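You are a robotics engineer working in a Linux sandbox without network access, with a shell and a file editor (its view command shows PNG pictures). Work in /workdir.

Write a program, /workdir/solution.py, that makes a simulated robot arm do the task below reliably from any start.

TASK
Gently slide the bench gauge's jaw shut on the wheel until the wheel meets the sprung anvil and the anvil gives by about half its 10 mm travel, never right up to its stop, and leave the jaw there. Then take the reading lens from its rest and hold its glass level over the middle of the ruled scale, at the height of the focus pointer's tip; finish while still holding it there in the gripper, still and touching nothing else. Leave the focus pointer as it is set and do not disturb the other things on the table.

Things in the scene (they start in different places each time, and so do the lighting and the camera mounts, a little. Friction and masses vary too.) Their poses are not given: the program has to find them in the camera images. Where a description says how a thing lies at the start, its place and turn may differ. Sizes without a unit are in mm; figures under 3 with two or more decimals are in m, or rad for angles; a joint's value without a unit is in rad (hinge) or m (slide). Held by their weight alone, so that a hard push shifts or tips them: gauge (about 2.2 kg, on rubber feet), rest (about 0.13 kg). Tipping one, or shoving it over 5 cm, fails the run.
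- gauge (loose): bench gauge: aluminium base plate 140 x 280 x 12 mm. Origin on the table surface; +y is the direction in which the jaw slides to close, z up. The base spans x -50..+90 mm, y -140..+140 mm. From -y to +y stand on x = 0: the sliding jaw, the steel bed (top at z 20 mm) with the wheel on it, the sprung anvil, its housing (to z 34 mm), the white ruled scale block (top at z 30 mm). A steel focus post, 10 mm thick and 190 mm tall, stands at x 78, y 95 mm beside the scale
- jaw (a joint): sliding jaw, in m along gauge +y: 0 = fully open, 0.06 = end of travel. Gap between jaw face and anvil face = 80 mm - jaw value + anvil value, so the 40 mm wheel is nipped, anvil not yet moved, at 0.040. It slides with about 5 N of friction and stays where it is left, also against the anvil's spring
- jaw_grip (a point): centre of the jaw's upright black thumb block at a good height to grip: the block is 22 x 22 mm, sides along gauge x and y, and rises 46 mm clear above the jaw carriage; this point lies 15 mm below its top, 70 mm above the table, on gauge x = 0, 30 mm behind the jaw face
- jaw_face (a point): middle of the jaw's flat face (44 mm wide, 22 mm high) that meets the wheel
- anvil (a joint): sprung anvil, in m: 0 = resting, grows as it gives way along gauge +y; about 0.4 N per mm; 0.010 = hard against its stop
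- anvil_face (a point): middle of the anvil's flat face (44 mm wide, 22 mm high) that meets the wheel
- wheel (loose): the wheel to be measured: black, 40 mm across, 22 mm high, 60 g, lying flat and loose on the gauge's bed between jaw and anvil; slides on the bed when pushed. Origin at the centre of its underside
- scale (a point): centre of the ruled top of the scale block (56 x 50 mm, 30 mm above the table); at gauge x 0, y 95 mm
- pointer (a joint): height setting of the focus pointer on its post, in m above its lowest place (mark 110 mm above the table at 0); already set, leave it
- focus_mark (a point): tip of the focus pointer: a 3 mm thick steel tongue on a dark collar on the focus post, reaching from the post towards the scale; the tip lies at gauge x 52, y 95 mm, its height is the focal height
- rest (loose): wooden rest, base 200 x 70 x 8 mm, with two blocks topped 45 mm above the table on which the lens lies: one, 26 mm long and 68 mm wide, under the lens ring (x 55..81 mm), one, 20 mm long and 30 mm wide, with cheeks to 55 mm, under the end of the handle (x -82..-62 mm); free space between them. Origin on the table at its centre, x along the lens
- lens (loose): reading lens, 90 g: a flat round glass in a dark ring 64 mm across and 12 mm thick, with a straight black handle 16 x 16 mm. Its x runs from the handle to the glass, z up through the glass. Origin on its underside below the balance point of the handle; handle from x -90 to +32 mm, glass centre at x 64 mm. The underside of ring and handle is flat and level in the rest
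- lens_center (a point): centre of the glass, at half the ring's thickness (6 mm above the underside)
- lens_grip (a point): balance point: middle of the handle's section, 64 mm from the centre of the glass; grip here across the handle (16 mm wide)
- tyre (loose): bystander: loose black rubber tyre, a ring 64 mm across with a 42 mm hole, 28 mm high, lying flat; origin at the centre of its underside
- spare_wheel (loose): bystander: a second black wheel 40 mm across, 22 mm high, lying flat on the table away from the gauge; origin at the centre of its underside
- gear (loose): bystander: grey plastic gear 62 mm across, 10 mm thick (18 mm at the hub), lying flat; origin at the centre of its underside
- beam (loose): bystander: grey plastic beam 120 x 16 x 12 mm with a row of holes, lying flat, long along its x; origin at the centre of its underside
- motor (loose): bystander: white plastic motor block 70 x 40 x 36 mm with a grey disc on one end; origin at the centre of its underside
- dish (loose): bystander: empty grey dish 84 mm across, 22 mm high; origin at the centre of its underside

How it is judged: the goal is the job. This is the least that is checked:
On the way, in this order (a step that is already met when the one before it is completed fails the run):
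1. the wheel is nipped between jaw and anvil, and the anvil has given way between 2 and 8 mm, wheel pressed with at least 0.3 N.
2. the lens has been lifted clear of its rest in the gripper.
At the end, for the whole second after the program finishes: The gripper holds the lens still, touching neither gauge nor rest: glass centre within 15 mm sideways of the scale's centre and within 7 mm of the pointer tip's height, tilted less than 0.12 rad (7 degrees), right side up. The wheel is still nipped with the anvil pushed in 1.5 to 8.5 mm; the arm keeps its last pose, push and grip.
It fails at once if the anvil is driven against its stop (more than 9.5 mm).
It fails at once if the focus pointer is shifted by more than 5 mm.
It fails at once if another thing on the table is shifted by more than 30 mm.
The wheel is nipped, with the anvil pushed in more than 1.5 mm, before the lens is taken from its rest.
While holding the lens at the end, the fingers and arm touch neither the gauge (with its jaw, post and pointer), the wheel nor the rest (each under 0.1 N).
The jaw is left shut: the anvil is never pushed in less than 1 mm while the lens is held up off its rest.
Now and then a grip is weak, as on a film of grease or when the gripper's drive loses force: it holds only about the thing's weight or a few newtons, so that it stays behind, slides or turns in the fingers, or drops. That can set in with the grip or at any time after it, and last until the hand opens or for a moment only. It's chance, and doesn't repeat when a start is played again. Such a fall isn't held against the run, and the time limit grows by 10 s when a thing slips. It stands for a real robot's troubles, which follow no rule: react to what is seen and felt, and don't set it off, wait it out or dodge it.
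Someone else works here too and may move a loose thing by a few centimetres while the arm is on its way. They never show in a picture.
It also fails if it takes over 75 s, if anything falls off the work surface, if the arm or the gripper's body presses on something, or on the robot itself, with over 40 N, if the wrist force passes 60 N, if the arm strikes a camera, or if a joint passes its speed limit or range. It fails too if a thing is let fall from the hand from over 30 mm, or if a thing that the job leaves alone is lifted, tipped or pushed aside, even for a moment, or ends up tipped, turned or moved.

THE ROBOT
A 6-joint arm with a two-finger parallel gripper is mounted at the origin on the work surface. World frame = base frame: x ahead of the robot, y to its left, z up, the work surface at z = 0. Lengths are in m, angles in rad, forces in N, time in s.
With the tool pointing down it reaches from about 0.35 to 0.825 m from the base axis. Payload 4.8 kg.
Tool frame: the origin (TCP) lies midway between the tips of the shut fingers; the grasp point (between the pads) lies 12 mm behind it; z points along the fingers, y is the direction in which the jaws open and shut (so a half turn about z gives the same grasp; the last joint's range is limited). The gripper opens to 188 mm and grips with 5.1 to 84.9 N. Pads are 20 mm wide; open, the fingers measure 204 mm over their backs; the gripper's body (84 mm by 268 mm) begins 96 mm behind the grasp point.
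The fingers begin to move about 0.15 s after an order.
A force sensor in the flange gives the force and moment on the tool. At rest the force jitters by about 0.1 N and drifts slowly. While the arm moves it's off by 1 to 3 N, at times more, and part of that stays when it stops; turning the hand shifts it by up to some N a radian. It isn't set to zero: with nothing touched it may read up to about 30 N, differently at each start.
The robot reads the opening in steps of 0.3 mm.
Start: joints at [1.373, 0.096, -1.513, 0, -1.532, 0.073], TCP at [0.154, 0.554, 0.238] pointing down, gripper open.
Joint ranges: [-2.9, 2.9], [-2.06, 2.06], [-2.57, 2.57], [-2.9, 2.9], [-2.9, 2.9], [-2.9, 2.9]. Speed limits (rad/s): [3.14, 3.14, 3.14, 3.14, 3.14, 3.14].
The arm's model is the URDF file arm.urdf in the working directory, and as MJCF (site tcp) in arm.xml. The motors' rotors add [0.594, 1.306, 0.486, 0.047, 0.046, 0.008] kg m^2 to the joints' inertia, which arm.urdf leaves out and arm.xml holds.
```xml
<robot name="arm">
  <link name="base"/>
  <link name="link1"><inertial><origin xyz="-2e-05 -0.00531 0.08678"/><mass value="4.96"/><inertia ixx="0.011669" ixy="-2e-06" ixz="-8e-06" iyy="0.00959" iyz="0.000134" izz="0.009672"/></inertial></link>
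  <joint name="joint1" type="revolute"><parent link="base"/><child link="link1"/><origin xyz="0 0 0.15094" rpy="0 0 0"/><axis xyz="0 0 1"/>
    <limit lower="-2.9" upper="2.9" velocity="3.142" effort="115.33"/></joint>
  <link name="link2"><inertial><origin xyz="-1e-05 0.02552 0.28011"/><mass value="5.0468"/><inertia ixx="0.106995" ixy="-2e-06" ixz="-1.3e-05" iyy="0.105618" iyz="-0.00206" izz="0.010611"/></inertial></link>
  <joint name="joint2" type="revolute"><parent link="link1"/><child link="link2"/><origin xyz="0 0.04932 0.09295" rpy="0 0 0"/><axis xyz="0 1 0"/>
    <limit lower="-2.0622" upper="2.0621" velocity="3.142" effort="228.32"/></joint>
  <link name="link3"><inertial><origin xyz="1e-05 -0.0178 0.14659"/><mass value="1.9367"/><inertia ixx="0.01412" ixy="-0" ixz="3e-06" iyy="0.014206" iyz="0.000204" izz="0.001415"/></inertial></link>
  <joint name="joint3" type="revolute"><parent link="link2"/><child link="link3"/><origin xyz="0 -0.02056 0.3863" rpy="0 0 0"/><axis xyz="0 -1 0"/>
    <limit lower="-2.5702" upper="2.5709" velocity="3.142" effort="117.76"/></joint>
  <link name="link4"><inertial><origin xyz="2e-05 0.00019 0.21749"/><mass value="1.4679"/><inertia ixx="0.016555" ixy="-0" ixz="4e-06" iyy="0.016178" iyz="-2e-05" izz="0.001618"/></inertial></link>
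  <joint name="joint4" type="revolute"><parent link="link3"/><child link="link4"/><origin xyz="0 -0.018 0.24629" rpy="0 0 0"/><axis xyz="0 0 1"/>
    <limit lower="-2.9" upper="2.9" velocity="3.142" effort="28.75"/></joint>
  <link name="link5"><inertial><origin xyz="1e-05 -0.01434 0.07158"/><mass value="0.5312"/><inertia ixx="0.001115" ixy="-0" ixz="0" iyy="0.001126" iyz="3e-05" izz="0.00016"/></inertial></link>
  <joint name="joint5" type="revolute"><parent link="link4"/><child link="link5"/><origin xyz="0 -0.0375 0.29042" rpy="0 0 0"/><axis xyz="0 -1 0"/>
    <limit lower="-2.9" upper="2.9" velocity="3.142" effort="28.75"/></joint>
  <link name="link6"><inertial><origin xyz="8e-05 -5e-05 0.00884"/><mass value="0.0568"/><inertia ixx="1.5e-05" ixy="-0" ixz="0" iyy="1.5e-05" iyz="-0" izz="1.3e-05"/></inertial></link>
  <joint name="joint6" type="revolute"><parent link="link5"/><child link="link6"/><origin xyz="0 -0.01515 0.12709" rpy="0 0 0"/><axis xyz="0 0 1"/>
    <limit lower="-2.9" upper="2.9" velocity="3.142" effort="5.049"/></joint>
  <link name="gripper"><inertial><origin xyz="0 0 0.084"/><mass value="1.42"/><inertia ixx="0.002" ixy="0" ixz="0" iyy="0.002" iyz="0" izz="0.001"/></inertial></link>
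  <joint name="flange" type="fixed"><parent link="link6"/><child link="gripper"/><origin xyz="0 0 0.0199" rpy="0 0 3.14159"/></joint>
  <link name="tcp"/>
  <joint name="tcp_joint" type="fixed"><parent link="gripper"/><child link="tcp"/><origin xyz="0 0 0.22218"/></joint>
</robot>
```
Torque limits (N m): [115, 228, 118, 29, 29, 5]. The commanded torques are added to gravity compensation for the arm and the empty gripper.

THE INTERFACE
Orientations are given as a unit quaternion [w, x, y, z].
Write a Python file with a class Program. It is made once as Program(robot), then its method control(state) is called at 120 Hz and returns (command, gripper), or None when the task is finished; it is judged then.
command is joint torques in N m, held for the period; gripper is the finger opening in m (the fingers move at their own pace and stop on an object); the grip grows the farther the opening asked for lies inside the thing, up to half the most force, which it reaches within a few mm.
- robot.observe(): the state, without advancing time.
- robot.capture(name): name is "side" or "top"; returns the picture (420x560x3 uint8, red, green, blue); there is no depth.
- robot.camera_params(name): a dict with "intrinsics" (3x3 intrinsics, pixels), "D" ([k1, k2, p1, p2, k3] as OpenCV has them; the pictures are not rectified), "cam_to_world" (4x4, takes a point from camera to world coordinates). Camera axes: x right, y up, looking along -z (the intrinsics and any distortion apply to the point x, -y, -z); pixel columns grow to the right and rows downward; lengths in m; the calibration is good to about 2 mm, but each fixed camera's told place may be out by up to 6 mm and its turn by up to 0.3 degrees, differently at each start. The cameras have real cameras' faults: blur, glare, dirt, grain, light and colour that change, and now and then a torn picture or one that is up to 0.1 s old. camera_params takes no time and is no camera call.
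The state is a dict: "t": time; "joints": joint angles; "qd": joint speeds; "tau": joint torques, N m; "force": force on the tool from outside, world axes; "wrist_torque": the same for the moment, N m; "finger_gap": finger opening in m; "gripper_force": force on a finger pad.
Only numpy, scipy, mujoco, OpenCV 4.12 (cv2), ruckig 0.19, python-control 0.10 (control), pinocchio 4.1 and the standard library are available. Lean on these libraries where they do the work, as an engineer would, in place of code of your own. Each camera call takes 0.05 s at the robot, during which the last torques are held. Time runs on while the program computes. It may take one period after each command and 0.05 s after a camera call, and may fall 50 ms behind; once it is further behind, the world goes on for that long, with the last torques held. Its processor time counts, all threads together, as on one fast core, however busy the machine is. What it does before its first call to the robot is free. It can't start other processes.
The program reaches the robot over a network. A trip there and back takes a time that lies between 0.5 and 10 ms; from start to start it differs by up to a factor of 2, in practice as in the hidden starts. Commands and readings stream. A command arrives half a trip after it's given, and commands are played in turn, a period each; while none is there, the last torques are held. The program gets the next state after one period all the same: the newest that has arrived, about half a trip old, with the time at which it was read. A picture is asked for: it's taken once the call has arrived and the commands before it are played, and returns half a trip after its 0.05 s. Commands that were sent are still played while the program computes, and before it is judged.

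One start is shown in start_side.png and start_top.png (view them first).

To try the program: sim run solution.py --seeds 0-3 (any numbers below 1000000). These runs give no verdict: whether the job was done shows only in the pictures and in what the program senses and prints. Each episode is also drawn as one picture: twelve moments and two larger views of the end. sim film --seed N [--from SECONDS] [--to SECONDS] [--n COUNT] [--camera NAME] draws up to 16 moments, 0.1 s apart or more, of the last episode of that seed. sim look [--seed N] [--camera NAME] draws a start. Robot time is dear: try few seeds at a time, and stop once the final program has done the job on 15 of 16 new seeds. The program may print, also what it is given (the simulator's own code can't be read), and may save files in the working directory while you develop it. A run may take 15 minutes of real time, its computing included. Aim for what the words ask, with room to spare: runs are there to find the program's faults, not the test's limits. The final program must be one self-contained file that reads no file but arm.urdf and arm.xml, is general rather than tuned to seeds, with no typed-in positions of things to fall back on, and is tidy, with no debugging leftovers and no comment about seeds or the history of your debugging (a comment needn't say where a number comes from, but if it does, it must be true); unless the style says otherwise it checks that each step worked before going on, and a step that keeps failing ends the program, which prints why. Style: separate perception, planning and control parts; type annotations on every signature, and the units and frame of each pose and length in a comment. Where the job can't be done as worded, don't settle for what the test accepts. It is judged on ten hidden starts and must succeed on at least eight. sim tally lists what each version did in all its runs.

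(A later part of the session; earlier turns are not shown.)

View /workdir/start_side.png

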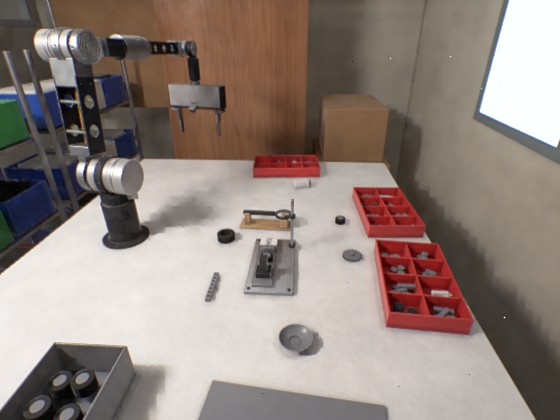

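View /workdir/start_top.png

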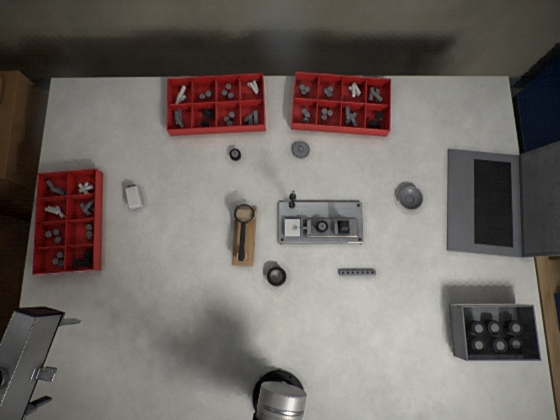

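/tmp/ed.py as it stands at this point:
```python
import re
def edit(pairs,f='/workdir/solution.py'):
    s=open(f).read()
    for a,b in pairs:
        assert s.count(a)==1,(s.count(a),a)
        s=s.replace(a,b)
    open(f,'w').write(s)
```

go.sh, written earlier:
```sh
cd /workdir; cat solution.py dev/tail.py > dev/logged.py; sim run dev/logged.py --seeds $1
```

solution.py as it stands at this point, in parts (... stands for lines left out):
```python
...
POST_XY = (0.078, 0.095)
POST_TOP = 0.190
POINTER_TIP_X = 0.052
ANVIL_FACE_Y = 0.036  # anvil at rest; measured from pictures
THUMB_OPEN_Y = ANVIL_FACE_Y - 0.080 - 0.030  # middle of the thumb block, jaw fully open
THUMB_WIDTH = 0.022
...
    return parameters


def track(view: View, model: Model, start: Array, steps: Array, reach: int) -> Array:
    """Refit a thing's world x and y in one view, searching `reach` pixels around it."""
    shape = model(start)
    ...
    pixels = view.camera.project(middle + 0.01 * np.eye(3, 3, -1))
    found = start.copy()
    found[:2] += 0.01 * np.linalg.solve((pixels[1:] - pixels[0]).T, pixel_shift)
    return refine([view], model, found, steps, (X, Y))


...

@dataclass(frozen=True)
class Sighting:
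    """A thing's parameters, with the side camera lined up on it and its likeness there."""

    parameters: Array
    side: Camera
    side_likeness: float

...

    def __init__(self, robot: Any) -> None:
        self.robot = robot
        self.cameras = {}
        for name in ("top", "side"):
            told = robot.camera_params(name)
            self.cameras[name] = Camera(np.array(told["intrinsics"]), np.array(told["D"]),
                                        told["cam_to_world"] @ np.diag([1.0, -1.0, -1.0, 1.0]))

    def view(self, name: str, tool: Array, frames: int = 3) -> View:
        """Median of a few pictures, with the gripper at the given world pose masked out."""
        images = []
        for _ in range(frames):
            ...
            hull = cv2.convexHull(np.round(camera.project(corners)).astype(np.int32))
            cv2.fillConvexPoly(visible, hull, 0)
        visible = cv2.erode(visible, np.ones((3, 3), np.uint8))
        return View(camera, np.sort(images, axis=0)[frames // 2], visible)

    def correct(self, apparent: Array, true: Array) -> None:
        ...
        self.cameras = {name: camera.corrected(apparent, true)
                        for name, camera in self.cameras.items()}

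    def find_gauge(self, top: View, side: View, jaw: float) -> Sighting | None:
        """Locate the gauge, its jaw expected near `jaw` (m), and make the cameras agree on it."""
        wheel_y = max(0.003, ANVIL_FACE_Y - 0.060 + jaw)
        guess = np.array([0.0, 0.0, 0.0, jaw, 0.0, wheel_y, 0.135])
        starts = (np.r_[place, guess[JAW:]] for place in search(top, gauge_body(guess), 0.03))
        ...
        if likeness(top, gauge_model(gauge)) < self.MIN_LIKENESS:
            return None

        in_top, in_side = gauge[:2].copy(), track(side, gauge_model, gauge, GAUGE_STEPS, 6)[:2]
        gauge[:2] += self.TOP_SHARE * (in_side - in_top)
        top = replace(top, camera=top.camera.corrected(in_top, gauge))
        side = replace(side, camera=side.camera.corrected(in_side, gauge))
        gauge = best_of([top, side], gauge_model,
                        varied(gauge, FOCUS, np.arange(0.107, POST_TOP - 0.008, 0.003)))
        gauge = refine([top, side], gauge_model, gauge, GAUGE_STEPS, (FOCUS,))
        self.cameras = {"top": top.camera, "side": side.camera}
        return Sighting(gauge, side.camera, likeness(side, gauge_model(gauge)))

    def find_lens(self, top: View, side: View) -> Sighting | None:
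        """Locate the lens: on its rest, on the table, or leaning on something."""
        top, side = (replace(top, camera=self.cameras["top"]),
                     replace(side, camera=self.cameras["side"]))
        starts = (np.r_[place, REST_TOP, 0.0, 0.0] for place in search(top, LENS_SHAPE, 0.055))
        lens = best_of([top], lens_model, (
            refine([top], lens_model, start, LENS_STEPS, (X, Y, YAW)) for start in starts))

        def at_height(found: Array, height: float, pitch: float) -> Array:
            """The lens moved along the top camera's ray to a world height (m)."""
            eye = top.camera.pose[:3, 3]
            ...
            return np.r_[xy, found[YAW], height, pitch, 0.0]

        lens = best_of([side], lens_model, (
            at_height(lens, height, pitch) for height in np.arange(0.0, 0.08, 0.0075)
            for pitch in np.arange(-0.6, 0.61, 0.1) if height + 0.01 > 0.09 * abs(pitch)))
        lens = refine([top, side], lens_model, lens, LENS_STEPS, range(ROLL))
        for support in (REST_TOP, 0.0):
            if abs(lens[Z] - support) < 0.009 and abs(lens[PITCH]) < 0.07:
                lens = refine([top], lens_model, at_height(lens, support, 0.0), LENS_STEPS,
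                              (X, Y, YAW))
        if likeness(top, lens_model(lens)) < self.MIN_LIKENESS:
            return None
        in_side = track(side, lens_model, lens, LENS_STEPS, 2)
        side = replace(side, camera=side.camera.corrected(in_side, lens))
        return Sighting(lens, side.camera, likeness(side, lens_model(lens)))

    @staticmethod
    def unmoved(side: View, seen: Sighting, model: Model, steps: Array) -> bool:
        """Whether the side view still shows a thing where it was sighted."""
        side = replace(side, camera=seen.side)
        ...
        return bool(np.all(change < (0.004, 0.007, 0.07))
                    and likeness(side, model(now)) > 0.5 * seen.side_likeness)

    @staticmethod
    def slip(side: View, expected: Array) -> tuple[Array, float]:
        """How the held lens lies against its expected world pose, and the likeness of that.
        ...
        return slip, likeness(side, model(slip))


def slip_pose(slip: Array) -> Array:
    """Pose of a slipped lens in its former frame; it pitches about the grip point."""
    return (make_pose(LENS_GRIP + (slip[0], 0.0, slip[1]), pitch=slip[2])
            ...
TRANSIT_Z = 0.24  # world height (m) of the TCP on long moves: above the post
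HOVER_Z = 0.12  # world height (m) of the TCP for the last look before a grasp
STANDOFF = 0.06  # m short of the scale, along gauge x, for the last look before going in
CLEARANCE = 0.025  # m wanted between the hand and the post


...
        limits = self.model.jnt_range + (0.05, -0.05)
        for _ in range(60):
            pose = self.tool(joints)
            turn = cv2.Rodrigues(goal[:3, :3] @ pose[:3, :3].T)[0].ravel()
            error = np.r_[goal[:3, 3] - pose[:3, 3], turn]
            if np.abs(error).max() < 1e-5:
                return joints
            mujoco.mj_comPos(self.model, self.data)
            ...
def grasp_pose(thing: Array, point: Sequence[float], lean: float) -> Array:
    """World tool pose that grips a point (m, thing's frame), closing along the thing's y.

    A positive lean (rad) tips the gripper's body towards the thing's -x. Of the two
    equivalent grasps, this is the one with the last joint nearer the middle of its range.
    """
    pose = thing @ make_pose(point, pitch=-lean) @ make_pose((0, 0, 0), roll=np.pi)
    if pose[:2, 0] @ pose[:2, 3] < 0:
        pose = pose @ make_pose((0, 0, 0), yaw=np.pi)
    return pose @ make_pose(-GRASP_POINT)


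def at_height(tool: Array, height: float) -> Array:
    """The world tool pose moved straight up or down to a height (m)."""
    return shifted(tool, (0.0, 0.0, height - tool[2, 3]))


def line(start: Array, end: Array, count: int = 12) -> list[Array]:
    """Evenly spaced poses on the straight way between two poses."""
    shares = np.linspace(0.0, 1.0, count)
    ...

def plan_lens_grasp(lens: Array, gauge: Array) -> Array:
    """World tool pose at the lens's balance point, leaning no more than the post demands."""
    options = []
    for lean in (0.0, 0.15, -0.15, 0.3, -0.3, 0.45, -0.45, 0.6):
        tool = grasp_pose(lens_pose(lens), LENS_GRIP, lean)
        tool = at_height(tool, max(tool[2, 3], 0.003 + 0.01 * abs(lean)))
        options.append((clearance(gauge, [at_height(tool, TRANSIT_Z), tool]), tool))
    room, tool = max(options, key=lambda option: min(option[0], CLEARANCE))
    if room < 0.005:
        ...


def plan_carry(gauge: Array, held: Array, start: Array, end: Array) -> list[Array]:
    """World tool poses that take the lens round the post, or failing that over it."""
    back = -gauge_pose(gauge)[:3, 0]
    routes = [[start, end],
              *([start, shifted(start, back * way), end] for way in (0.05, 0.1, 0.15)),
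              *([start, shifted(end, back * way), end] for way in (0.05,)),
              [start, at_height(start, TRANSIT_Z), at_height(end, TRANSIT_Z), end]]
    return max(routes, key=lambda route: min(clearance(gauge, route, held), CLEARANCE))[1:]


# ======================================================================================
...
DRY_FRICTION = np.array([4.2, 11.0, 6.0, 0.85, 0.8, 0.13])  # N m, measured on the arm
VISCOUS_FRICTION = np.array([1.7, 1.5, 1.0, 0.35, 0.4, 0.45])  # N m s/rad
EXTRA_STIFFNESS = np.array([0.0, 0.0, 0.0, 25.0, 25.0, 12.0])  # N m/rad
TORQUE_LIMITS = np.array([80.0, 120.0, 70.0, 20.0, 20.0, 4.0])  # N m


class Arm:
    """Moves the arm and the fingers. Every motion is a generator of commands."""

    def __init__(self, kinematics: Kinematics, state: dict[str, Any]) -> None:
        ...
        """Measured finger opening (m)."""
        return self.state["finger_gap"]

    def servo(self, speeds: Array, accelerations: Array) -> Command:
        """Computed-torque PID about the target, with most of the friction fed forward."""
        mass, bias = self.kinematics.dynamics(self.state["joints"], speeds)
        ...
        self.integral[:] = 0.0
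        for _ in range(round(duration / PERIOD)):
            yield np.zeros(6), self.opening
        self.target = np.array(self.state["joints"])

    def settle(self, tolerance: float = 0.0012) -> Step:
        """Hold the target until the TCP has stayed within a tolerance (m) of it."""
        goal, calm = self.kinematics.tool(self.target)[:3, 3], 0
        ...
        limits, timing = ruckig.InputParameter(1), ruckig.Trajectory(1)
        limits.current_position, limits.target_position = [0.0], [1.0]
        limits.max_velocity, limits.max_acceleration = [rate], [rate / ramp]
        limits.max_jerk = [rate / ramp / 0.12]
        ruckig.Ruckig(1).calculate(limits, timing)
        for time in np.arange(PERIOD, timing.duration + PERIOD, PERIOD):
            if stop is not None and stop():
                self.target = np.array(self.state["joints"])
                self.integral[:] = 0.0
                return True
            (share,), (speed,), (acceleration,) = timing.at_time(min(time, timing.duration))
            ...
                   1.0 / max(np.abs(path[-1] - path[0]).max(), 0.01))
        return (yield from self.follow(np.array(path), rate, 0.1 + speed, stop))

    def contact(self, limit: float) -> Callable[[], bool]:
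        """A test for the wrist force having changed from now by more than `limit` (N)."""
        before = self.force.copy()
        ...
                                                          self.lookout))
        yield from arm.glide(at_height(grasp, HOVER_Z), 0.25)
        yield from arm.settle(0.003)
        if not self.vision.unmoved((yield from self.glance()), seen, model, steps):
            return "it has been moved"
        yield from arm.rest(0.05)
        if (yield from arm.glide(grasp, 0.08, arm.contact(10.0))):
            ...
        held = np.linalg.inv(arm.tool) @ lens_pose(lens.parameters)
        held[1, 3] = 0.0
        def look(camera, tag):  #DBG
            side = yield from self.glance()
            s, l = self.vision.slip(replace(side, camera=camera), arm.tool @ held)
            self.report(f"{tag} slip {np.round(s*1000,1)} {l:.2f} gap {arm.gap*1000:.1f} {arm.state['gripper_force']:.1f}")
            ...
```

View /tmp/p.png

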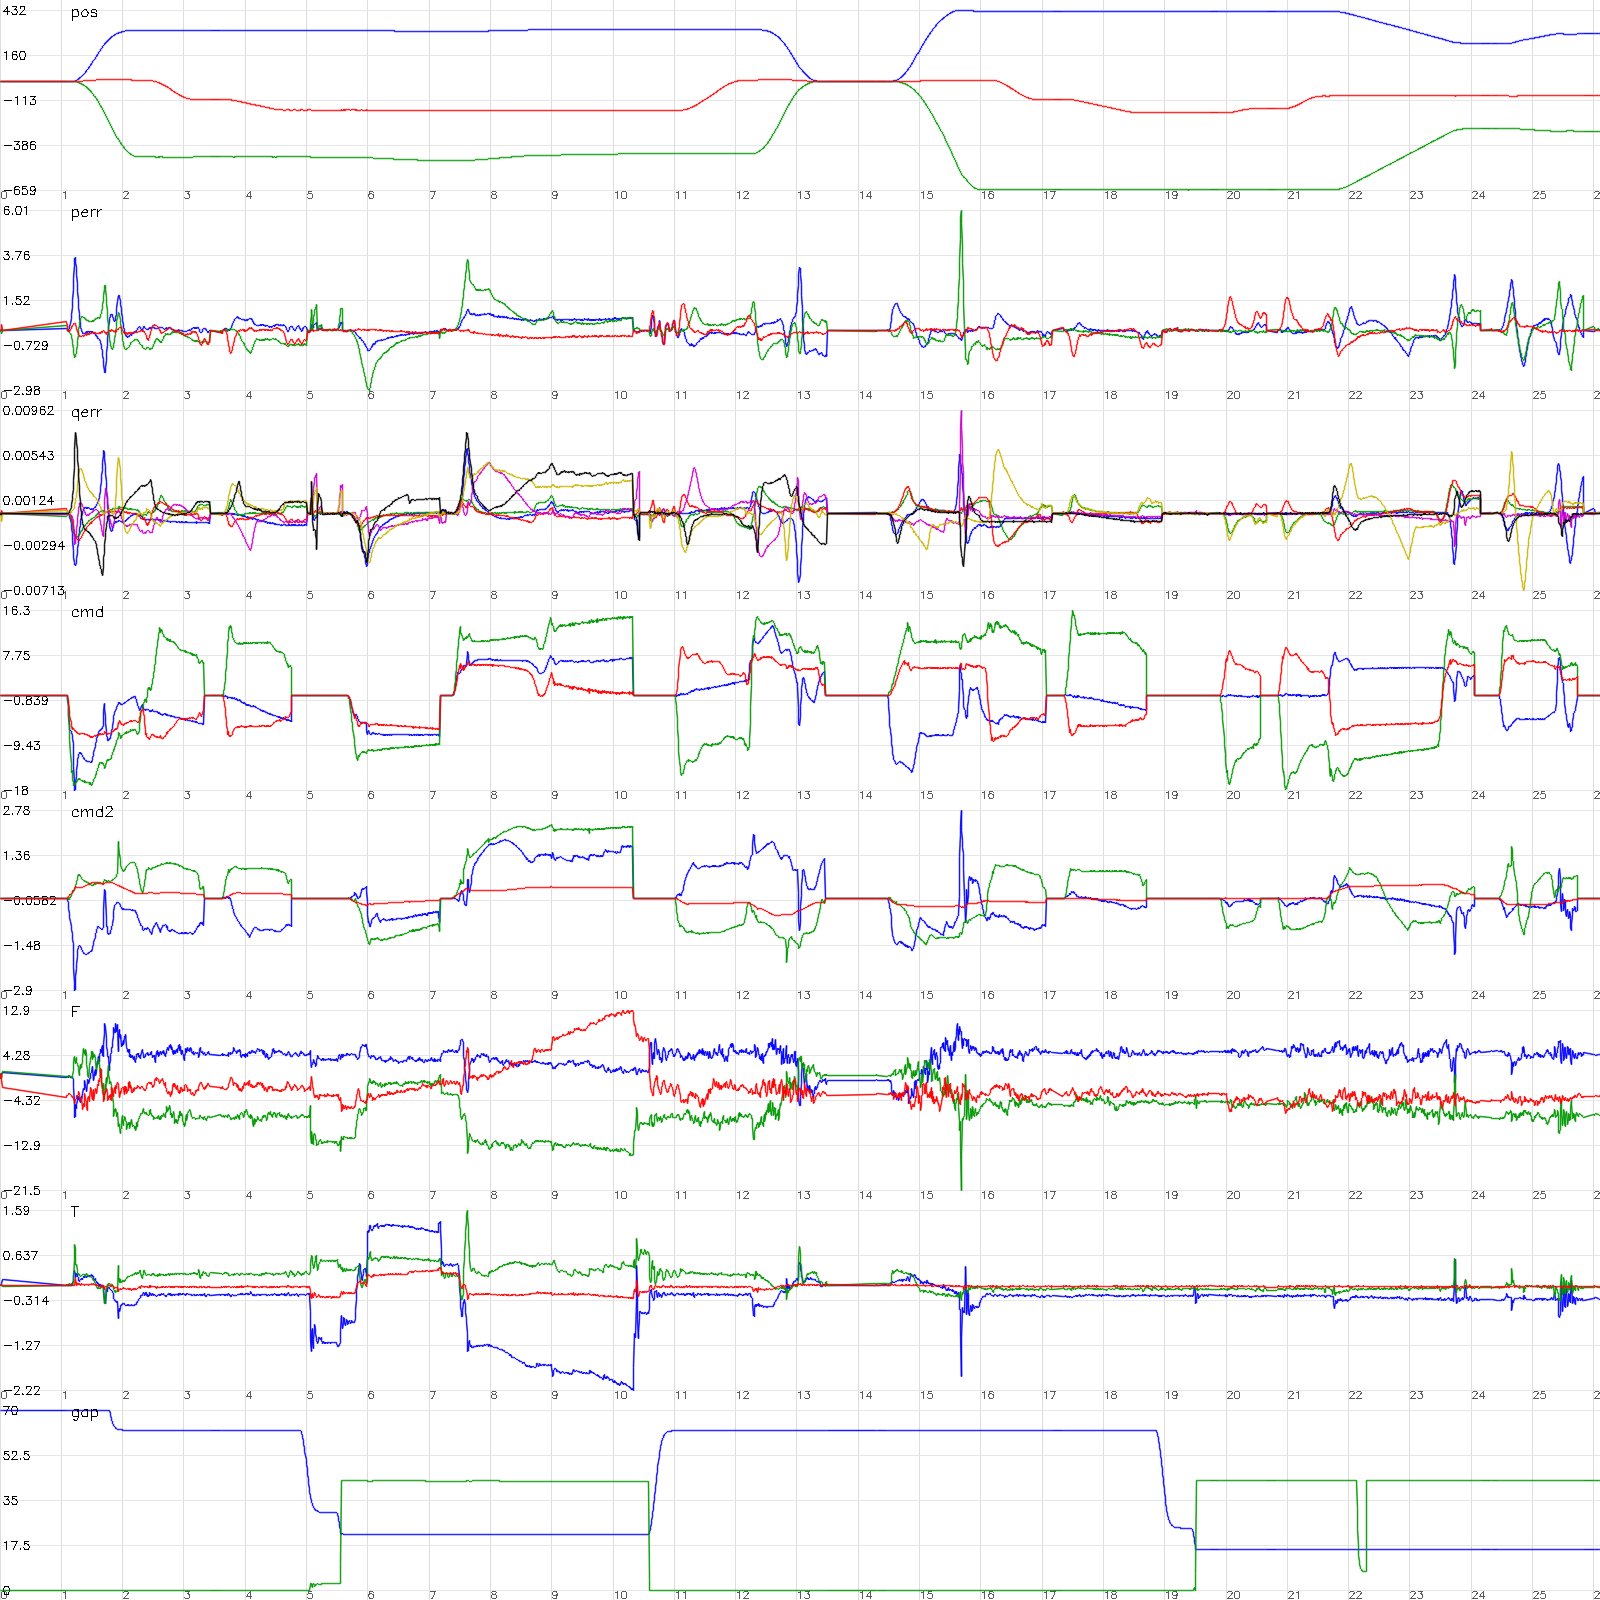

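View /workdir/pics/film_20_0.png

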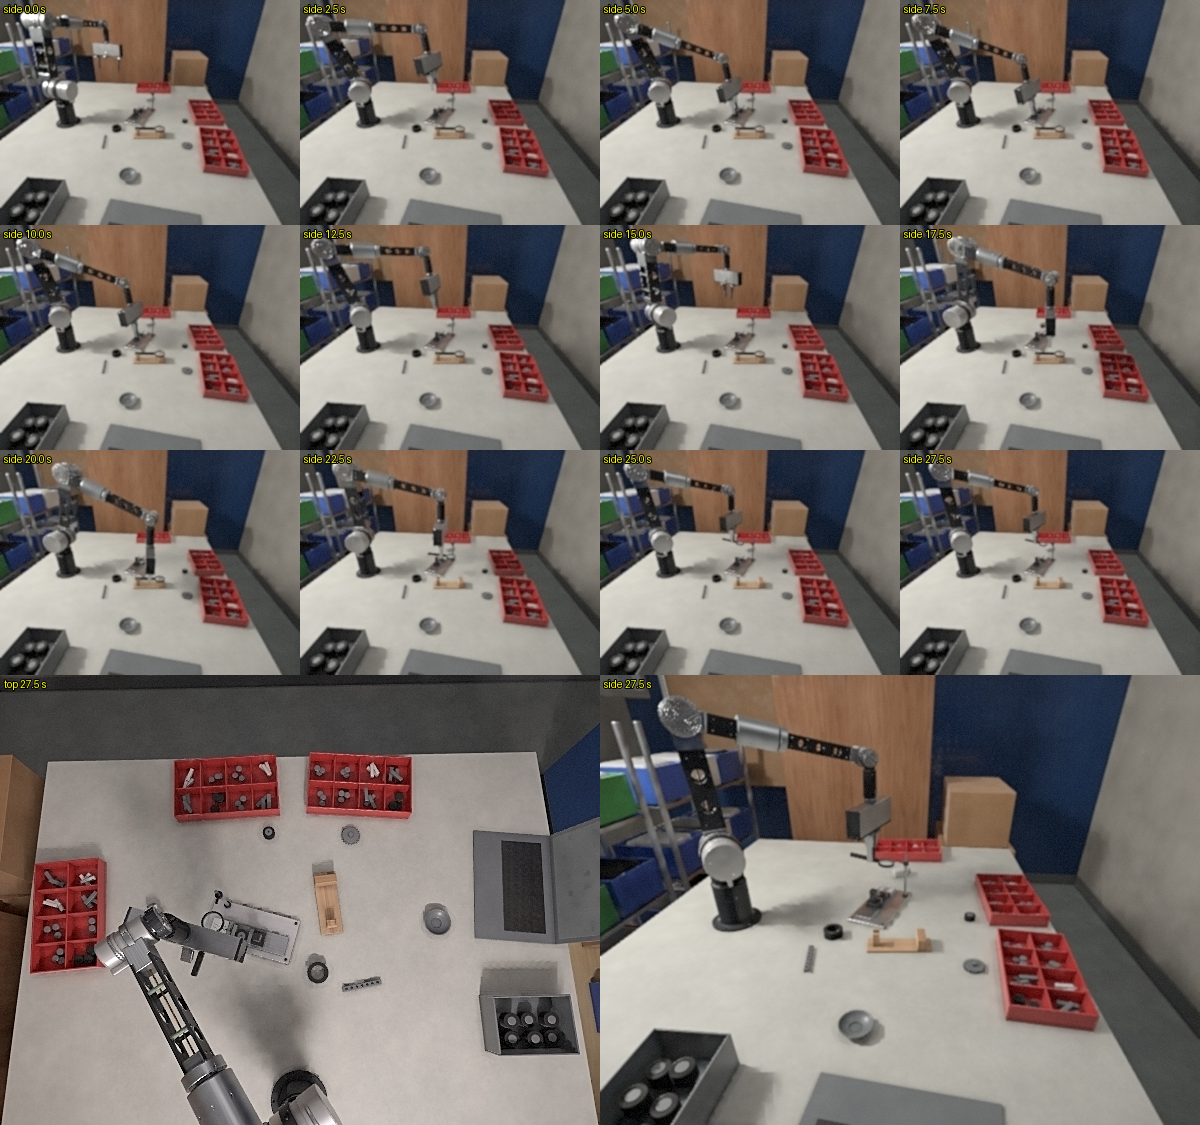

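```bash
cd /workdir; cat > /tmp/e3.py <<'E'
from ed import edit
s=open('/workdir/solution.py').read()
i=s.index('    def contact(self')
s=s[:i]+'''    def slide(self, velocity: Array, way: float, unloaded: Array,
              stop: Callable[[], bool]) -> Step:
        """Move a gripped slider at a world velocity (m/s), giving way to sideways forces.

        Goes at most `way` (m); returns True if `stop` ended it. `unloaded` is the force
        reading (N) with nothing touched.
        """
        speed = np.linalg.norm(velocity)
        across = np.eye(3) - np.outer(velocity, velocity) / speed ** 2
        goal = self.kinematics.tool(self.target)
        for _ in range(round(way / speed / PERIOD)):
            if stop():
                return True
            goal = shifted(goal, (velocity + GIVE * across @ (self.force - unloaded)) * PERIOD)
            previous, self.target = self.target, self.kinematics.solve(goal, self.target)
            yield self.servo((self.target - previous) / PERIOD, np.zeros(6))
        return False

    def lower(self, goal: Array) -> Step:
        """Come down to a world tool pose, slowly at the end; backs off from any contact.

        Returns how far (m) the TCP was from the goal at the contact, or 0 without one.
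        """
        before = self.force.copy()

        def touched() -> bool:
            return bool(np.linalg.norm(self.force - before) > TOUCH_FORCE)

        if ((yield from self.glide(shifted(goal, (0.0, 0.0, 0.012)), 0.08, touched))
                or (yield from self.glide(goal, 0.03, touched))):
            short = np.linalg.norm((self.tool - goal)[:3, 3])
            yield from self.glide(shifted(self.tool, (0.0, 0.0, 0.002)), 0.02)
            return float(short)
        yield from self.settle()
        return 0.0

    def open_fingers(self, opening: float) -> Step:
        """Open to a gap (m) and wait until the fingers are there."""
        self.opening = opening
        for _ in range(30):
            yield from self.rest(0.05)
            if self.gap > opening - 0.003:
                return

    def close_fingers(self) -> Step:
        """Close gently, then squeeze with the full force."""
        while self.opening > 0.0:
            self.opening = max(0.0, self.opening - 0.07 * PERIOD)
            yield from self.rest(PERIOD)
        yield from self.rest(0.2)


# ======================================================================================
# The task.
# ======================================================================================

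ATTEMPTS = 5
STOP_FORCE = 10.5  # N: more than the jaw's friction, less than the gauge's feet hold
# Slips of the lens (m along, m up, rad of pitch) that count as none: against the
# expected pose, and between two looks from the same place.
SLIP_UNNOTICED = np.array([0.003, 0.0025, 0.03])
SLIP_STOPPED = np.array([0.0015, 0.0012, 0.02])
MAX_LEAN = 0.65  # rad; the farthest the hand may lean to hold the lens level


class Program:
    """Runs the task, one control period per call.

    A step that can be tried again returns what went wrong, or None if it worked.
    """

    def __init__(self, robot: Any) -> None:
        self.kinematics = Kinematics()
        self.arm = Arm(self.kinematics, robot.observe())
        self.vision = Vision(robot)
        self.lookout = self.arm.target.copy()  # joint angles that leave both views clear
        self.gauge: Sighting | None = None
        self.unloaded = self.arm.force.copy()  # N, force reading just before the latest grip
        self.held = np.eye(4)  # pose of the lens in the tool frame, once it is gripped
        self.steps = self.run()

    def control(self, state: dict[str, Any]) -> Command | None:
        """The command for this period, or None once the task has ended."""
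        self.arm.update(state)
        try:
            return next(self.steps, None)
        except Failure as failure:
            self.report(f"giving up: {failure}")
            return None

    def report(self, message: str) -> None:
        """Print a message with the time."""
        print(f"{self.arm.state['t']:5.1f} s  {message}")

    def run(self) -> Step:
        """The whole job."""
        yield from self.survey()
        yield from self.repeat(self.shut_jaw, "the jaw could not be shut on the wheel")
        yield from self.repeat(self.present_lens, "the lens could not be held at focus")

    def repeat(self, attempt: Callable[[], Step], complaint: str) -> Step:
        """Try a step until it works, looking afresh after each miss."""
        for _ in range(ATTEMPTS):
            trouble = yield from attempt()
            if trouble is None:
                return
            self.report(trouble)
            yield from self.survey()
        raise Failure(complaint)

    def survey(self) -> Step:
        """Swing out of the cameras' way, take both views and locate the gauge in them."""
        arm = self.arm
        if np.abs(arm.target - self.lookout).max() > 0.05:
            yield from arm.glide(at_height(arm.tool, TRANSIT_Z), 0.25)
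            yield from arm.swing(self.lookout)
        jaw = 0.009 if self.gauge is None else self.gauge.parameters[JAW]
        for _ in range(ATTEMPTS):
            yield from arm.rest(0.05)
            self.vision.survey(arm.tool)
            self.gauge = self.vision.find_gauge(jaw)
            yield from arm.rest(0.03)
            if self.gauge is not None:
                self.report(f"gauge {np.round(self.gauge.parameters*1000,1).tolist()} {self.gauge.side_likeness:.2f}")  #DBG
                return
        raise Failure("the gauge is not to be seen")

    def glance(self) -> Step:
        """Pause long enough for no picture to show the arm moving; returns the side view."""
        yield from self.arm.rest(0.1)
        return self.vision.view("side", self.arm.tool)

    def reach_over(self, tool: Array, height: float) -> Step:
        """Swing to above a world tool pose and come down to a height (m)."""
        over = self.kinematics.solve_afresh(at_height(tool, TRANSIT_Z), self.lookout)
        yield from self.arm.swing(over)
        yield from self.arm.glide(at_height(tool, height), 0.25)
        yield from self.arm.settle(0.003)

    def grip(self, grasp: Array, seen: Sighting, width: float, opening: float) -> Step:
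        """Grip a part `width` (m) wide at a world tool pose, coming down `opening` (m) open."""
        arm = self.arm
        arm.opening = opening
        yield from self.reach_over(grasp, max(HOVER_Z, grasp[2, 3] + 0.04))
        if not self.vision.unmoved((yield from self.glance()), seen):
            return "it has been moved"
        yield from arm.rest(0.03)
        if (yield from arm.lower(grasp)) > 0.008:
            return "the hand met something on the way down"
        yield from arm.rest(0.08)
        self.unloaded = arm.force.copy()
        for _ in range(2):
            yield from arm.close_fingers()
            self.report(f"gripped {arm.gap*1000:.1f} {arm.state['gripper_force']:.1f} {np.round((arm.tool-grasp)[:3,3]*1000,1)}")  #DBG
            if abs(arm.gap - width) < 0.003 and arm.squeezing:
                return None
            yield from arm.open_fingers(opening)
        return "the fingers did not close firmly on it"

    def shut_jaw(self) -> Step:
        """Grip the thumb block, slide the jaw shut, and check the result in the pictures."""
        grasp = plan_jaw_grasp(self.gauge.parameters)
        trouble = yield from self.grip(grasp, self.gauge, THUMB_WIDTH, THUMB_OPENING)
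        if trouble is None:
            trouble = yield from self.slide_jaw()
            yield from self.arm.open_fingers(THUMB_OPENING)
        if trouble is not None:
            return f"thumb block: {trouble}"
        self.gauge.parameters[JAW] = JAW_GOAL
        yield from self.survey()
        jaw = self.gauge.parameters[JAW]
        if abs(jaw - JAW_GOAL) > 0.0025:
            return f"the pictures show the jaw at {jaw * 1000:.1f} mm"
        self.report(f"jaw shut; the pictures show the anvil in by {(jaw - JAW_NIP) * 1000:.1f} mm")
        return None

    def slide_jaw(self) -> Step:
        """Feel for the jaw's open stop, then slide it a measured way from there."""
        arm, gauge = self.arm, gauge_pose(self.gauge.parameters)
        origin, axis, gap = gauge[:3, 3], gauge[:3, 1], arm.gap

        def thumb_y() -> float:
            """Where the fingers hold the block along gauge y (m)."""
            return float((transform(arm.tool, GRASP_POINT) - origin) @ axis)

        def loose() -> bool:
            return abs(arm.gap - gap) > 0.0015

        def blocked() -> bool:
            return loose() or abs((arm.force - self.unloaded) @ axis) > STOP_FORCE

        found = yield from arm.slide(-0.013 * axis, thumb_y() - THUMB_OPEN_Y + 0.020,
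                                     self.unloaded, blocked)
        open_y = thumb_y()
        yield from arm.rest(0.15)
        self.report(f"stop {found} {(open_y-THUMB_OPEN_Y)*1000:.1f}")  #DBG
        if loose():
            return "the grip gave way"
        if not found or abs(open_y - THUMB_OPEN_Y) > 0.015:
            return "the jaw's open stop was not where expected"

        for speed, jaw in ((0.008, 0.002), (0.022, JAW_NIP - 0.003), (0.008, JAW_GOAL)):
            yield from arm.slide(speed * axis, open_y + jaw - thumb_y() + 0.008, self.unloaded,
                                 lambda: blocked() or thumb_y() >= open_y + jaw)
        travel = thumb_y() - open_y
        yield from arm.rest(0.1)
        self.report(f"pushed {travel*1000:.1f} {(thumb_y()-open_y)*1000:.1f}")  #DBG
        if loose():
            return "the grip gave way"
        if travel < JAW_GOAL - 0.0015:
            return f"the jaw stuck at {travel * 1000:.1f} mm"
        self.vision.correct(origin, origin + axis * (open_y - THUMB_OPEN_Y))
        return None

    def present_lens(self) -> Step:
        """Pick the lens up and hold it at focus; if the hold fails, put it back."""
        arm = self.arm
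        lens = self.vision.find_lens()
        yield from arm.rest(0.03)
        if lens is None:
            return "the lens is not to be seen"
        self.report(f"lens {np.round(lens.parameters*1000,1).tolist()} {lens.side_likeness:.2f}")  #DBG
        grasp = plan_lens_grasp(lens.parameters, self.gauge.parameters)
        trouble = yield from self.grip(grasp, lens, HANDLE_WIDTH, HANDLE_OPENING)
        if trouble is not None:
            return f"lens: {trouble}"
        self.held = centred(np.linalg.inv(arm.tool) @ lens_pose(lens.parameters))
        picked_at = arm.tool @ self.held
        trouble = yield from self.bring_to_focus(lens)
        if trouble is None:
            self.report(f"holding the lens at focus, {self.gauge.parameters[FOCUS] * 1000:.0f} mm up")
            return None
        if not self.lens_lost():
            yield from self.put_back(picked_at)
        yield from arm.open_fingers(HANDLE_OPENING)
        return f"lens: {trouble}"

    def lens_lost(self) -> bool:
        """Whether the fingers have closed past the handle's width."""
        return self.arm.gap < HANDLE_WIDTH / 2

    def carry(self, route: Iterable[Array], speed: float) -> Step:
        """Take the lens through world tool poses at a speed (m/s), stopping if it is lost."""
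        for tool in route:
            if (yield from self.arm.glide(tool, speed, self.lens_lost)):
                return
        yield from self.arm.settle(0.002)

    def bring_to_focus(self, lens: Sighting) -> Step:
        """Lift the lens, carry it to before the scale and move it in, checking it each time."""
        arm = self.arm
        yield from self.carry([shifted(arm.tool, (0.0, 0.0, 0.025))], 0.08)
        if trouble := (yield from self.inspect_hold(lens.side)):
            return trouble

        standoff = plan_focus(self.gauge.parameters, self.held, STANDOFF)
        yield from self.carry(plan_carry(self.gauge.parameters, self.held, arm.tool, standoff), 0.22)
        for _ in range(ATTEMPTS):
            if trouble := (yield from self.inspect_hold(self.gauge.side)):
                return trouble
            if not self.vision.unmoved(self.vision.latest_side, self.gauge):
                self.report("the gauge has been moved")
                yield from self.survey()
                standoff = plan_focus(self.gauge.parameters, self.held, STANDOFF)
                yield from self.reach_over(standoff, standoff[2, 3])
                continue
            if np.linalg.norm((arm.tool - standoff)[:3, 3]) < STANDOFF / 2:
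                # With the lens gone from behind it, the pointer is seen at its clearest.
                self.gauge.parameters[FOCUS] = self.vision.focus_height(self.gauge.parameters)
            yield from arm.rest(0.03)
            goal = plan_focus(self.gauge.parameters, self.held)
            error = np.linalg.inv(goal @ self.held) @ arm.tool @ self.held  # lens frame
            offset = transform(error, LENS_CENTRE) - LENS_CENTRE
            self.report(f"err {np.round(offset*1000,1)} {error[2,0]:.3f} focus {self.gauge.parameters[FOCUS]*1000:.1f}")  #DBG
            if np.all(np.abs(offset) < (0.005, 0.005, 0.002)) and error[2, 2] > np.cos(0.025):
                if arm.squeezing:
                    return None
            else:
                yield from self.carry([goal], 0.08)
        return "it would not stay at focus"

    def inspect_hold(self, side: Camera) -> Step:
        """Check with this camera how the lens lies in the hand, and update `held`."""
        for tolerance in (SLIP_UNNOTICED, SLIP_STOPPED, SLIP_STOPPED):
            if self.lens_lost():
                return "it slipped out of the fingers"
            view = replace((yield from self.glance()), camera=side)
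            slip = self.vision.slip(view, self.arm.tool @ self.held)
            yield from self.arm.rest(0.03)
            if slip is None:
                return "it is not to be seen in the hand"
            if np.all(np.abs(slip) < tolerance):
                return None if self.arm.squeezing else "the grip has gone weak"
            self.held = self.held @ slip_pose(slip)
            self.report(f"the lens lies {slip[1] * 1000:.1f} mm higher and {slip[2]:.2f} rad "
                        "more nose-down in the hand than expected")
            if transform(self.held, LENS_GRIP)[2] > -0.002 or abs(lean_of(self.held)) > MAX_LEAN:
                return "it has slipped too far in the fingers"
            yield from self.arm.rest(0.2)
        return "it keeps slipping"

    def put_back(self, place: Array) -> Step:
        """Lay the lens down at a world pose, so that it can be gripped afresh."""
        arm = self.arm
        lean = lean_of(self.held)
        droop = lean - np.clip(lean, -MAX_LEAN, MAX_LEAN)  # what the hand cannot level out
        goal = place @ slip_pose(np.array([0.0, 0.001, droop])) @ np.linalg.inv(self.held)
        if np.linalg.norm((arm.tool - goal)[:2, 3]) > 0.03:
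            over = at_height(goal, max(arm.tool[2, 3], HOVER_Z) + 0.1 * abs(np.sin(droop)))
            yield from self.carry(plan_carry(self.gauge.parameters, self.held, arm.tool, over), 0.22)
        if not self.lens_lost():
            yield from arm.lower(goal)
'''
open('/workdir/solution.py','w').write(s)
edit([
("ANVIL_FACE_Y = 0.036","ANVIL_FACE_Y = 0.035"),
("np.abs(error).max() < 1e-5","np.abs(error).max() < 1e-7"),
("turn = cv2.Rodrigues(goal[:3, :3] @ pose[:3, :3].T)[0].ravel()","turn = Rotation.from_matrix(goal[:3, :3] @ pose[:3, :3].T).as_rotvec()"),
("TORQUE_LIMITS = np.array([80.0, 120.0, 70.0, 20.0, 20.0, 4.0])  # N m\n",
"""TORQUE_LIMITS = np.array([80.0, 120.0, 70.0, 20.0, 20.0, 4.0])  # N m
GIVE = 0.0003  # m/s of yielding per N of sideways force while sliding
TOUCH_FORCE = 8.0  # N; above the force sensor's error in slow motion
FIRM_GRIP = 30.0  # N on a pad; a sound grip gives about 42
"""),
('''    def servo(self''','''    @property
    def squeezing(self) -> bool:
        """Whether the pads press as hard as they should on a gripped thing."""
        return self.state["gripper_force"] > FIRM_GRIP

    def servo(self'''),
("[rate / ramp / 0.12]","[rate / ramp / (0.6 * ramp)]"),
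('''                self.target = np.array(self.state["joints"])
                self.integral[:] = 0.0
                return True''','''                yield from self.rest(0.15)
                return True'''),
('''    """A thing's parameters, with the side camera lined up on it and its likeness there."""

    parameters: Array
''','''    """A thing's fitted model, with the side camera lined up on it and its likeness there."""

    model: Model
    parameters: Array
'''),
("def track(view: View, model: Model, start: Array, steps: Array, reach: int)","def track(view: View, model: Model, start: Array, reach: int)"),
("return refine([view], model, found, steps, (X, Y))","return refine([view], model, found, np.full(len(start), 0.002), (X, Y))"),
("track(side, gauge_model, gauge, GAUGE_STEPS, 6)","track(side, gauge_model, gauge, 6)"),
("track(side, lens_model, lens, LENS_STEPS, 2)","track(side, lens_model, lens, 2)"),
("Sighting(lens, ","Sighting(lens_model, lens, "),
('''        self.cameras = {}
''','''        self.pictures: dict[str, tuple[Array, Array]] = {}  # the latest image and its mask
        self.cameras: dict[str, Camera] = {}
'''),
('''    def view(self, name: str, tool: Array, frames: int = 3) -> View:
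        """Median of a few pictures, with the gripper at the given world pose masked out."""''',
'''    def view(self, name: str) -> View:
        """The camera's latest picture, with its calibration as corrected so far."""
        return View(self.cameras[name], *self.pictures[name])

    def take(self, name: str, tool: Array, frames: int) -> None:
        """Take the median of a few pictures, masking out the gripper at its world pose."""'''),
("        return View(camera, np.sort(images, axis=0)[frames // 2], visible)","        self.pictures[name] = np.sort(images, axis=0)[frames // 2], visible"),
("def find_gauge(self, top: View, side: View, jaw: float)","def find_gauge(self, jaw: float)"),
("        wheel_y = max(",'        top, side = self.view("top"), self.view("side")\n        wheel_y = max('),
('''        top = replace(top, camera=top.camera.corrected(in_top, gauge))
        side = replace(side, camera=side.camera.corrected(in_side, gauge))
        gauge = best_of([top, side], gauge_model,
                        varied(gauge, FOCUS, np.arange(0.107, POST_TOP - 0.008, 0.003)))
        gauge = refine([top, side], gauge_model, gauge, GAUGE_STEPS, (FOCUS,))
        self.cameras = {"top": top.camera, "side": side.camera}
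        return Sighting(gauge, side.camera, likeness(side, gauge_model(gauge)))
''','''        self.cameras = {"top": top.camera.corrected(in_top, gauge),
                        "side": side.camera.corrected(in_side, gauge)}
        gauge[FOCUS] = self.focus_height(gauge)
        side = self.view("side")
        return Sighting(gauge_model, gauge, side.camera, likeness(side, gauge_model(gauge)))

    def focus_height(self, gauge: Array) -> float:
        """Height (m) of the pointer's tip above the table."""
        views = [self.view("top"), self.view("side")]
        heights = np.arange(0.107, POST_TOP - 0.008, 0.003)
        rough = best_of(views, gauge_model, varied(gauge, FOCUS, heights))
        return float(refine(views, gauge_model, rough, GAUGE_STEPS, (FOCUS,))[FOCUS])
'''),
("def find_lens(self, top: View, side: View)","def find_lens(self)"),
('''        top, side = (replace(top, camera=self.cameras["top"]),
                     replace(side, camera=self.cameras["side"]))
''','''        top, side = self.view("top"), self.view("side")
'''),
("def at_height(found","def along_ray(found"),("at_height(lens, height, pitch)","along_ray(lens, height, pitch)"),("at_height(lens, support, 0.0)","along_ray(lens, support, 0.0)"),
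("self.vision.survey(arm.tool)",'for name in ("top", "side"):\n                self.vision.take(name, arm.tool, 5)'),
('''moving; returns the side view."""
        yield from self.arm.rest(0.1)
        return self.vision.view("side", self.arm.tool)''','''moving, and take the side view."""
        yield from self.arm.rest(0.1)
        self.vision.take("side", self.arm.tool, 3)'''),
("        if not self.vision.unmoved((yield from self.glance()), seen):","        yield from self.glance()\n        if not self.vision.unmoved(seen):"),
("unmoved(self.vision.latest_side, self.gauge)","unmoved(self.gauge)"),
('''            view = replace((yield from self.glance()), camera=side)
            slip = self.vision.slip(view, ''','''            yield from self.glance()
            slip = self.vision.slip(side, '''),
("CLEARANCE = 0.025","THUMB_OPENING = 0.062  # m between the fingers as they come down round the thumb block\nHANDLE_OPENING = 0.042  # m, likewise for the lens's handle\nCLEARANCE = 0.025"),
('''    A positive lean (rad) tips the gripper's body towards the thing's -x. Of the two
    equivalent grasps, this is the one with the last joint nearer the middle of its range.
    """
    pose = thing @ make_pose(point, pitch=-lean) @ make_pose((0, 0, 0), roll=np.pi)
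    if pose[:2, 0] @ pose[:2, 3] < 0:
        pose = pose @ make_pose((0, 0, 0), yaw=np.pi)
    return pose @ make_pose(-GRASP_POINT)
''','''    A positive lean (rad) tips the gripper's body towards the thing's -x.
    """
    return thing @ make_pose(point, pitch=-lean, roll=np.pi) @ make_pose(-GRASP_POINT)


def lean_of(held: Array) -> float:
    """The lean (rad) of a grasp, from the pose of the held thing in the tool frame."""
    return float(np.arctan2(held[2, 0], held[0, 0]))


def centred(held: Array) -> Array:
    """The lens's pose in the tool frame once the pads have centred and squared its handle."""
    grip = transform(held, LENS_GRIP) * (1.0, 0.0, 1.0)
    return make_pose(grip, pitch=-lean_of(held), roll=np.pi) @ make_pose(-LENS_GRIP)
'''),
('''    options = []
    for lean in (0.0, 0.15, -0.15, 0.3, -0.3, 0.45, -0.45, 0.6):
        tool = grasp_pose(lens_pose(lens), LENS_GRIP, lean)
        tool = at_height(tool, max(tool[2, 3], 0.003 + 0.01 * abs(lean)))
''','''    # Only on the rest is there room for the fingertips to pass below the handle.
    on_rest = lens[Z] == REST_TOP
    options = []
    for lean in (0.0, 0.15, -0.15, 0.3, -0.3, 0.45, -0.45, 0.6):
        depth = 0.002 if on_rest else -0.006 - 0.01 * abs(lean)
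        tool = grasp_pose(lens_pose(lens), LENS_GRIP - (0.0, 0.0, depth), lean)
'''),
('''    """World tool poses that take the lens round the post, or failing that over it."""
    back = -gauge_pose(gauge)[:3, 0]
    routes = [[start, end],
              *([start, shifted(start, back * way), end] for way in (0.05, 0.1, 0.15)),
              *([start, shifted(end, back * way), end] for way in (0.05,)),
              [start, at_height(start, TRANSIT_Z), at_height(end, TRANSIT_Z), end]]
    return max(routes, key=lambda route: min(clearance(gauge, route, held), CLEARANCE))[1:]
''','''    """World tool poses that raise the lens and take it round the post, or else over it."""
    start, back = at_height(start, end[2, 3]), -gauge_pose(gauge)[:3, 0]
    routes = [[start, end],
              *([start, shifted(start, back * way), end] for way in (0.05, 0.1, 0.15)),
              [at_height(start, TRANSIT_Z), at_height(end, TRANSIT_Z), end]]
    return max(routes, key=lambda route: min(clearance(gauge, route, held), CLEARANCE))
'''),
])
s=open('/workdir/solution.py').read()
i=s.index('    @staticmethod\n    def unmoved');j=s.index('def slip_pose')
s=s[:i]+'''    def unmoved(self, seen: Sighting) -> bool:
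        """Whether the side view still shows a thing where it was sighted."""
        side = replace(self.view("side"), camera=seen.side)
        now = track(side, seen.model, seen.parameters, 4)
        print("   unmoved?", np.round((now - seen.parameters)[:2]*1000,1), round(likeness(side, seen.model(now)),2), round(seen.side_likeness,2))  #DBG
        return bool(np.all(np.abs(now - seen.parameters)[:2] < (0.004, 0.008))
                    and likeness(side, seen.model(now)) > 0.55 * seen.side_likeness)

    def slip(self, camera: Camera, expected: Array) -> Array | None:
        """How the held lens lies against its expected world pose, or None if it is not seen.

        The slip is (along the handle in m, upwards in m, pitch in rad), in the lens frame.
        """
        def model(slip: Array) -> Shape:
            return placed(LENS_SHAPE, expected @ slip_pose(slip))

        side = replace(self.view("side"), camera=camera)
        slip = best_of([side], model, map(np.array, itertools.product(
            (0.0,), (0.003, -0.003, -0.009, -0.015), np.arange(-1.6, 1.61, 0.1))))
        slip = best_of([side], model, varied(slip, 0, np.arange(-0.02, 0.021, 0.005)))
        slip = refine([side], model, slip, np.array([0.002, 0.002, 0.03]), range(3))
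        print("   slip", np.round(slip*1000,1), round(likeness(side, model(slip)),2))  #DBG
        return slip if likeness(side, model(slip)) > self.MIN_LIKENESS else None


'''+s[j:]
open('/workdir/solution.py','w').write(s)
E
PYTHONPATH=/tmp python /tmp/e3.py; python -c "
import solution as S,numpy as np
L=S.make_pose((.5,.1,.045),.3)
T=S.grasp_pose(L,S.LENS_GRIP,.3);h=np.linalg.inv(T)@L
print(T.round(2),S.lean_of(h),abs(S.centred(h)-h).max(), S.lean_of(h@S.slip_pose(np.array([0,0,.2]))))
"; bash dev/go.sh 2-5
```

```text
[[ 0.91  0.3   0.28  0.5 ]
 [ 0.28 -0.96  0.09  0.1 ]
 [ 0.3   0.   -0.96  0.04]
 [ 0.    0.    0.    1.  ]] 0.30000000000000004 3.3306690738754696e-16 0.5
seed 2: ran (60.12 s, 2.1 s of it while the program computed)
  peaks (forces smoothed over 0.04 s; joint_speed as a share of its limit): {'wrist_N': 9.44, 'joint_speed': 0.47}
  printed:
      1.0 s  gauge [489.0, 107.5, -237.3, 11.0, -5.5, 3.5, 139.0] 0.65
       unmoved? [-0.1 -0.4] 0.63 0.65
      6.6 s  gripped 21.7 42.5 [-1.5 -5.5  0.8]
      9.1 s  stop False -19.2
      9.5 s  thumb block: the jaw's open stop was not where expected
     13.2 s  gauge [485.6, 91.4, -233.4, -1.1, -5.2, 3.6, 139.5] 0.65
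       unmoved? [-0.1 -0.4] 0.64 0.65
     18.8 s  gripped 21.7 42.5 [-1.4 -5.4  0.8]
     20.4 s  stop False -19.2
     20.8 s  thumb block: the jaw's open stop was not where expected
     24.5 s  gauge [482.4, 75.1, -228.3, -1.0, -5.6, 3.4, 138.8] 0.65
       unmoved? [-0.2 -0.3] 0.64 0.65
     30.2 s  gripped 21.7 42.5 [-1.4 -5.4  0.8]
     31.7 s  stop False -19.2
     32.1 s  thumb block: the jaw's open stop was not where expected
     35.9 s  gauge [479.2, 58.9, -223.6, -1.1, -5.9, 3.5, 138.4] 0.67
       unmoved? [-0.1 -0.2] 0.65 0.67
     41.5 s  gripped 21.7 42.5 [-1.3 -5.5  0.9]
     43.1 s  stop False -19.4
     43.5 s  thumb block: the jaw's open stop was not where expected
     47.3 s  gauge [475.9, 42.3, -218.2, -0.8, -6.3, 3.7, 138.2] 0.66
       unmoved? [ 0.  -0.3] 0.66 0.66
     53.0 s  gripped 21.7 42.5 [-1.1 -5.9  1. ]
     54.6 s  stop False -19.5
     55.0 s  thumb block: the jaw's open stop was not where expected
     58.7 s  gauge [472.3, 25.7, -217.3, -1.3, -5.7, 3.6, 138.4] 0.67
     58.7 s  giving up: the jaw could not be shut on the wheel
    /workdir/logs/1799216324013494944.pkl
seed 3: ran (28.43 s, 0.82 s of it while the program computed)
  peaks (forces smoothed over 0.04 s; joint_speed as a share of its limit): {'wrist_N': 10.95, 'joint_speed': 0.45}
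  printed:
      0.8 s  gauge [542.9, -287.6, 51.3, 0.0, 0.1, 4.5, 128.3] 0.72
       unmoved? [-0.3  0.6] 0.73 0.72
      7.0 s  gripped 21.7 42.4 [-0.   1.2  0.6]
      7.6 s  stop True 4.0
     10.8 s  pushed 45.1 44.9
     15.4 s  gauge [542.8, -284.0, 53.8, 44.1, 0.5, 20.2, 129.3] 0.73
     15.4 s  jaw shut; the pictures show the anvil in by 4.1 mm
     15.6 s  lens [500.1, 271.7, -313.2, 45.0, 0.0, 0.0] 0.89
       unmoved? [0.2 0.2] 0.89 0.89
     20.9 s  gripped 15.9 42.4 [-0.4  0.1  0.5]
       slip [1.8 1.3 7.7] 0.91
       slip [ 0.3 -0.6  5.6] 0.74
       unmoved? [-0.1  0.1] 0.74 0.73
     25.7 s  err [-60.    0.8  -0.1] -0.000 focus 129.3
       slip [-0.5 -0.8  0.7] 0.9
       unmoved? [-0.1  0.1] 0.73 0.73
     27.1 s  err [-0.6  0.  -0.1] -0.001 focus 129.3
     27.1 s  holding the lens at focus, 129 mm up
    /workdir/logs/1799216286678670462.pkl
seed 4: ran (59.57 s, 1.92 s of it while the program computed)
  peaks (forces smoothed over 0.04 s; joint_speed as a share of its limit): {'wrist_N': 8.96, 'joint_speed': 0.46}
  printed:
      0.8 s  gauge [564.8, 251.1, -254.0, 9.4, -0.8, 3.3, 154.8] 0.57
       unmoved? [-0.   0.2] 0.6 0.57
      6.2 s  gripped 21.7 42.5 [-0.6 -1.6  0.6]
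      8.9 s  stop False -20.1
      9.3 s  thumb block: the jaw's open stop was not where expected
     12.8 s  gauge [558.8, 229.1, -251.7, -0.2, -0.3, 3.5, 154.8] 0.56
       unmoved? [-0.   0.5] 0.58 0.56
     18.2 s  gripped 21.7 42.5 [-0.6 -2.   0.5]
     20.1 s  stop False -19.5
     20.5 s  thumb block: the jaw's open stop was not where expected
     24.1 s  gauge [553.8, 208.0, -248.4, -0.3, -0.8, 3.5, 154.0] 0.58
       unmoved? [ 0.1 -0.1] 0.59 0.58
     29.5 s  gripped 21.7 42.4 [-0.6 -2.3  0.5]
     31.4 s  stop False -19.2
     31.8 s  thumb block: the jaw's open stop was not where expected
     35.3 s  gauge [548.7, 187.1, -248.1, -0.5, -0.3, 3.4, 154.8] 0.61
       unmoved? [0.1 0.2] 0.62 0.61
     40.8 s  gripped 21.7 42.5 [-0.5 -1.9  0.6]
     42.7 s  stop False -19.4
     43.1 s  thumb block: the jaw's open stop was not where expected
     46.6 s  gauge [543.7, 166.0, -245.8, -0.4, -0.7, 3.2, 156.6] 0.61
       unmoved? [0.  0.8] 0.62 0.61
     52.2 s  gripped 21.7 42.5 [-0.5 -2.1  0.5]
     54.0 s  stop False -19.4
     54.4 s  thumb block: the jaw's open stop was not where expected
     58.1 s  gauge [538.7, 145.0, -243.3, -0.4, -0.3, 3.2, 157.0] 0.61
     58.1 s  giving up: the jaw could not be shut on the wheel
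    /workdir/logs/1799216319689871050.pkl
seed 5: ran (29.9 s, 0.96 s of it while the program computed)
  peaks (forces smoothed over 0.04 s; joint_speed as a share of its limit): {'wrist_N': 9.75, 'joint_speed': 0.47}
  printed:
      1.0 s  gauge [510.2, -91.9, -131.6, 16.6, -4.0, 3.7, 142.0] 0.68
       unmoved? [-0.  -0.1] 0.65 0.68
      6.9 s  gripped 21.7 42.5 [-0.7 -3.9  0.9]
      8.6 s  stop True -0.9
     11.7 s  pushed 45.0 45.0
     16.0 s  gauge [509.9, -92.8, -130.6, 43.9, -3.2, 20.0, 142.0] 0.68
     16.0 s  jaw shut; the pictures show the anvil in by 3.9 mm
     16.2 s  lens [580.0, 142.4, -411.1, 45.0, 0.0, 0.0] 0.82
       unmoved? [-0.4  0.5] 0.79 0.82
     21.7 s  gripped 15.9 9.4 [-0.   0.2  0.5]
     22.8 s  gripped 15.9 42.5 [-0.   0.2  0.5]
       slip [-0.5 -0.1 14.2] 0.82
       slip [-1.   1.6  3.9] 0.82
       unmoved? [-0.   0.1] 0.76 0.68
     27.1 s  err [-59.6   0.9  -2.4] 0.001 focus 144.8
       slip [-0.8  1.6  4.9] 0.82
       unmoved? [-0.  0.] 0.76 0.68
     28.6 s  err [-0.4 -0.5 -0.1] -0.001 focus 144.8
     28.6 s  holding the lens at focus, 145 mm up
    /workdir/logs/1799216289621543436.pkl
seed 2 drawn, picture: /workdir/pics/film_24_2.png
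seed 3 drawn, picture: /workdir/pics/film_24_3.png
seed 4 drawn, picture: /workdir/pics/film_24_4.png
seed 5 drawn, picture: /workdir/pics/film_24_5.png
4 run
```

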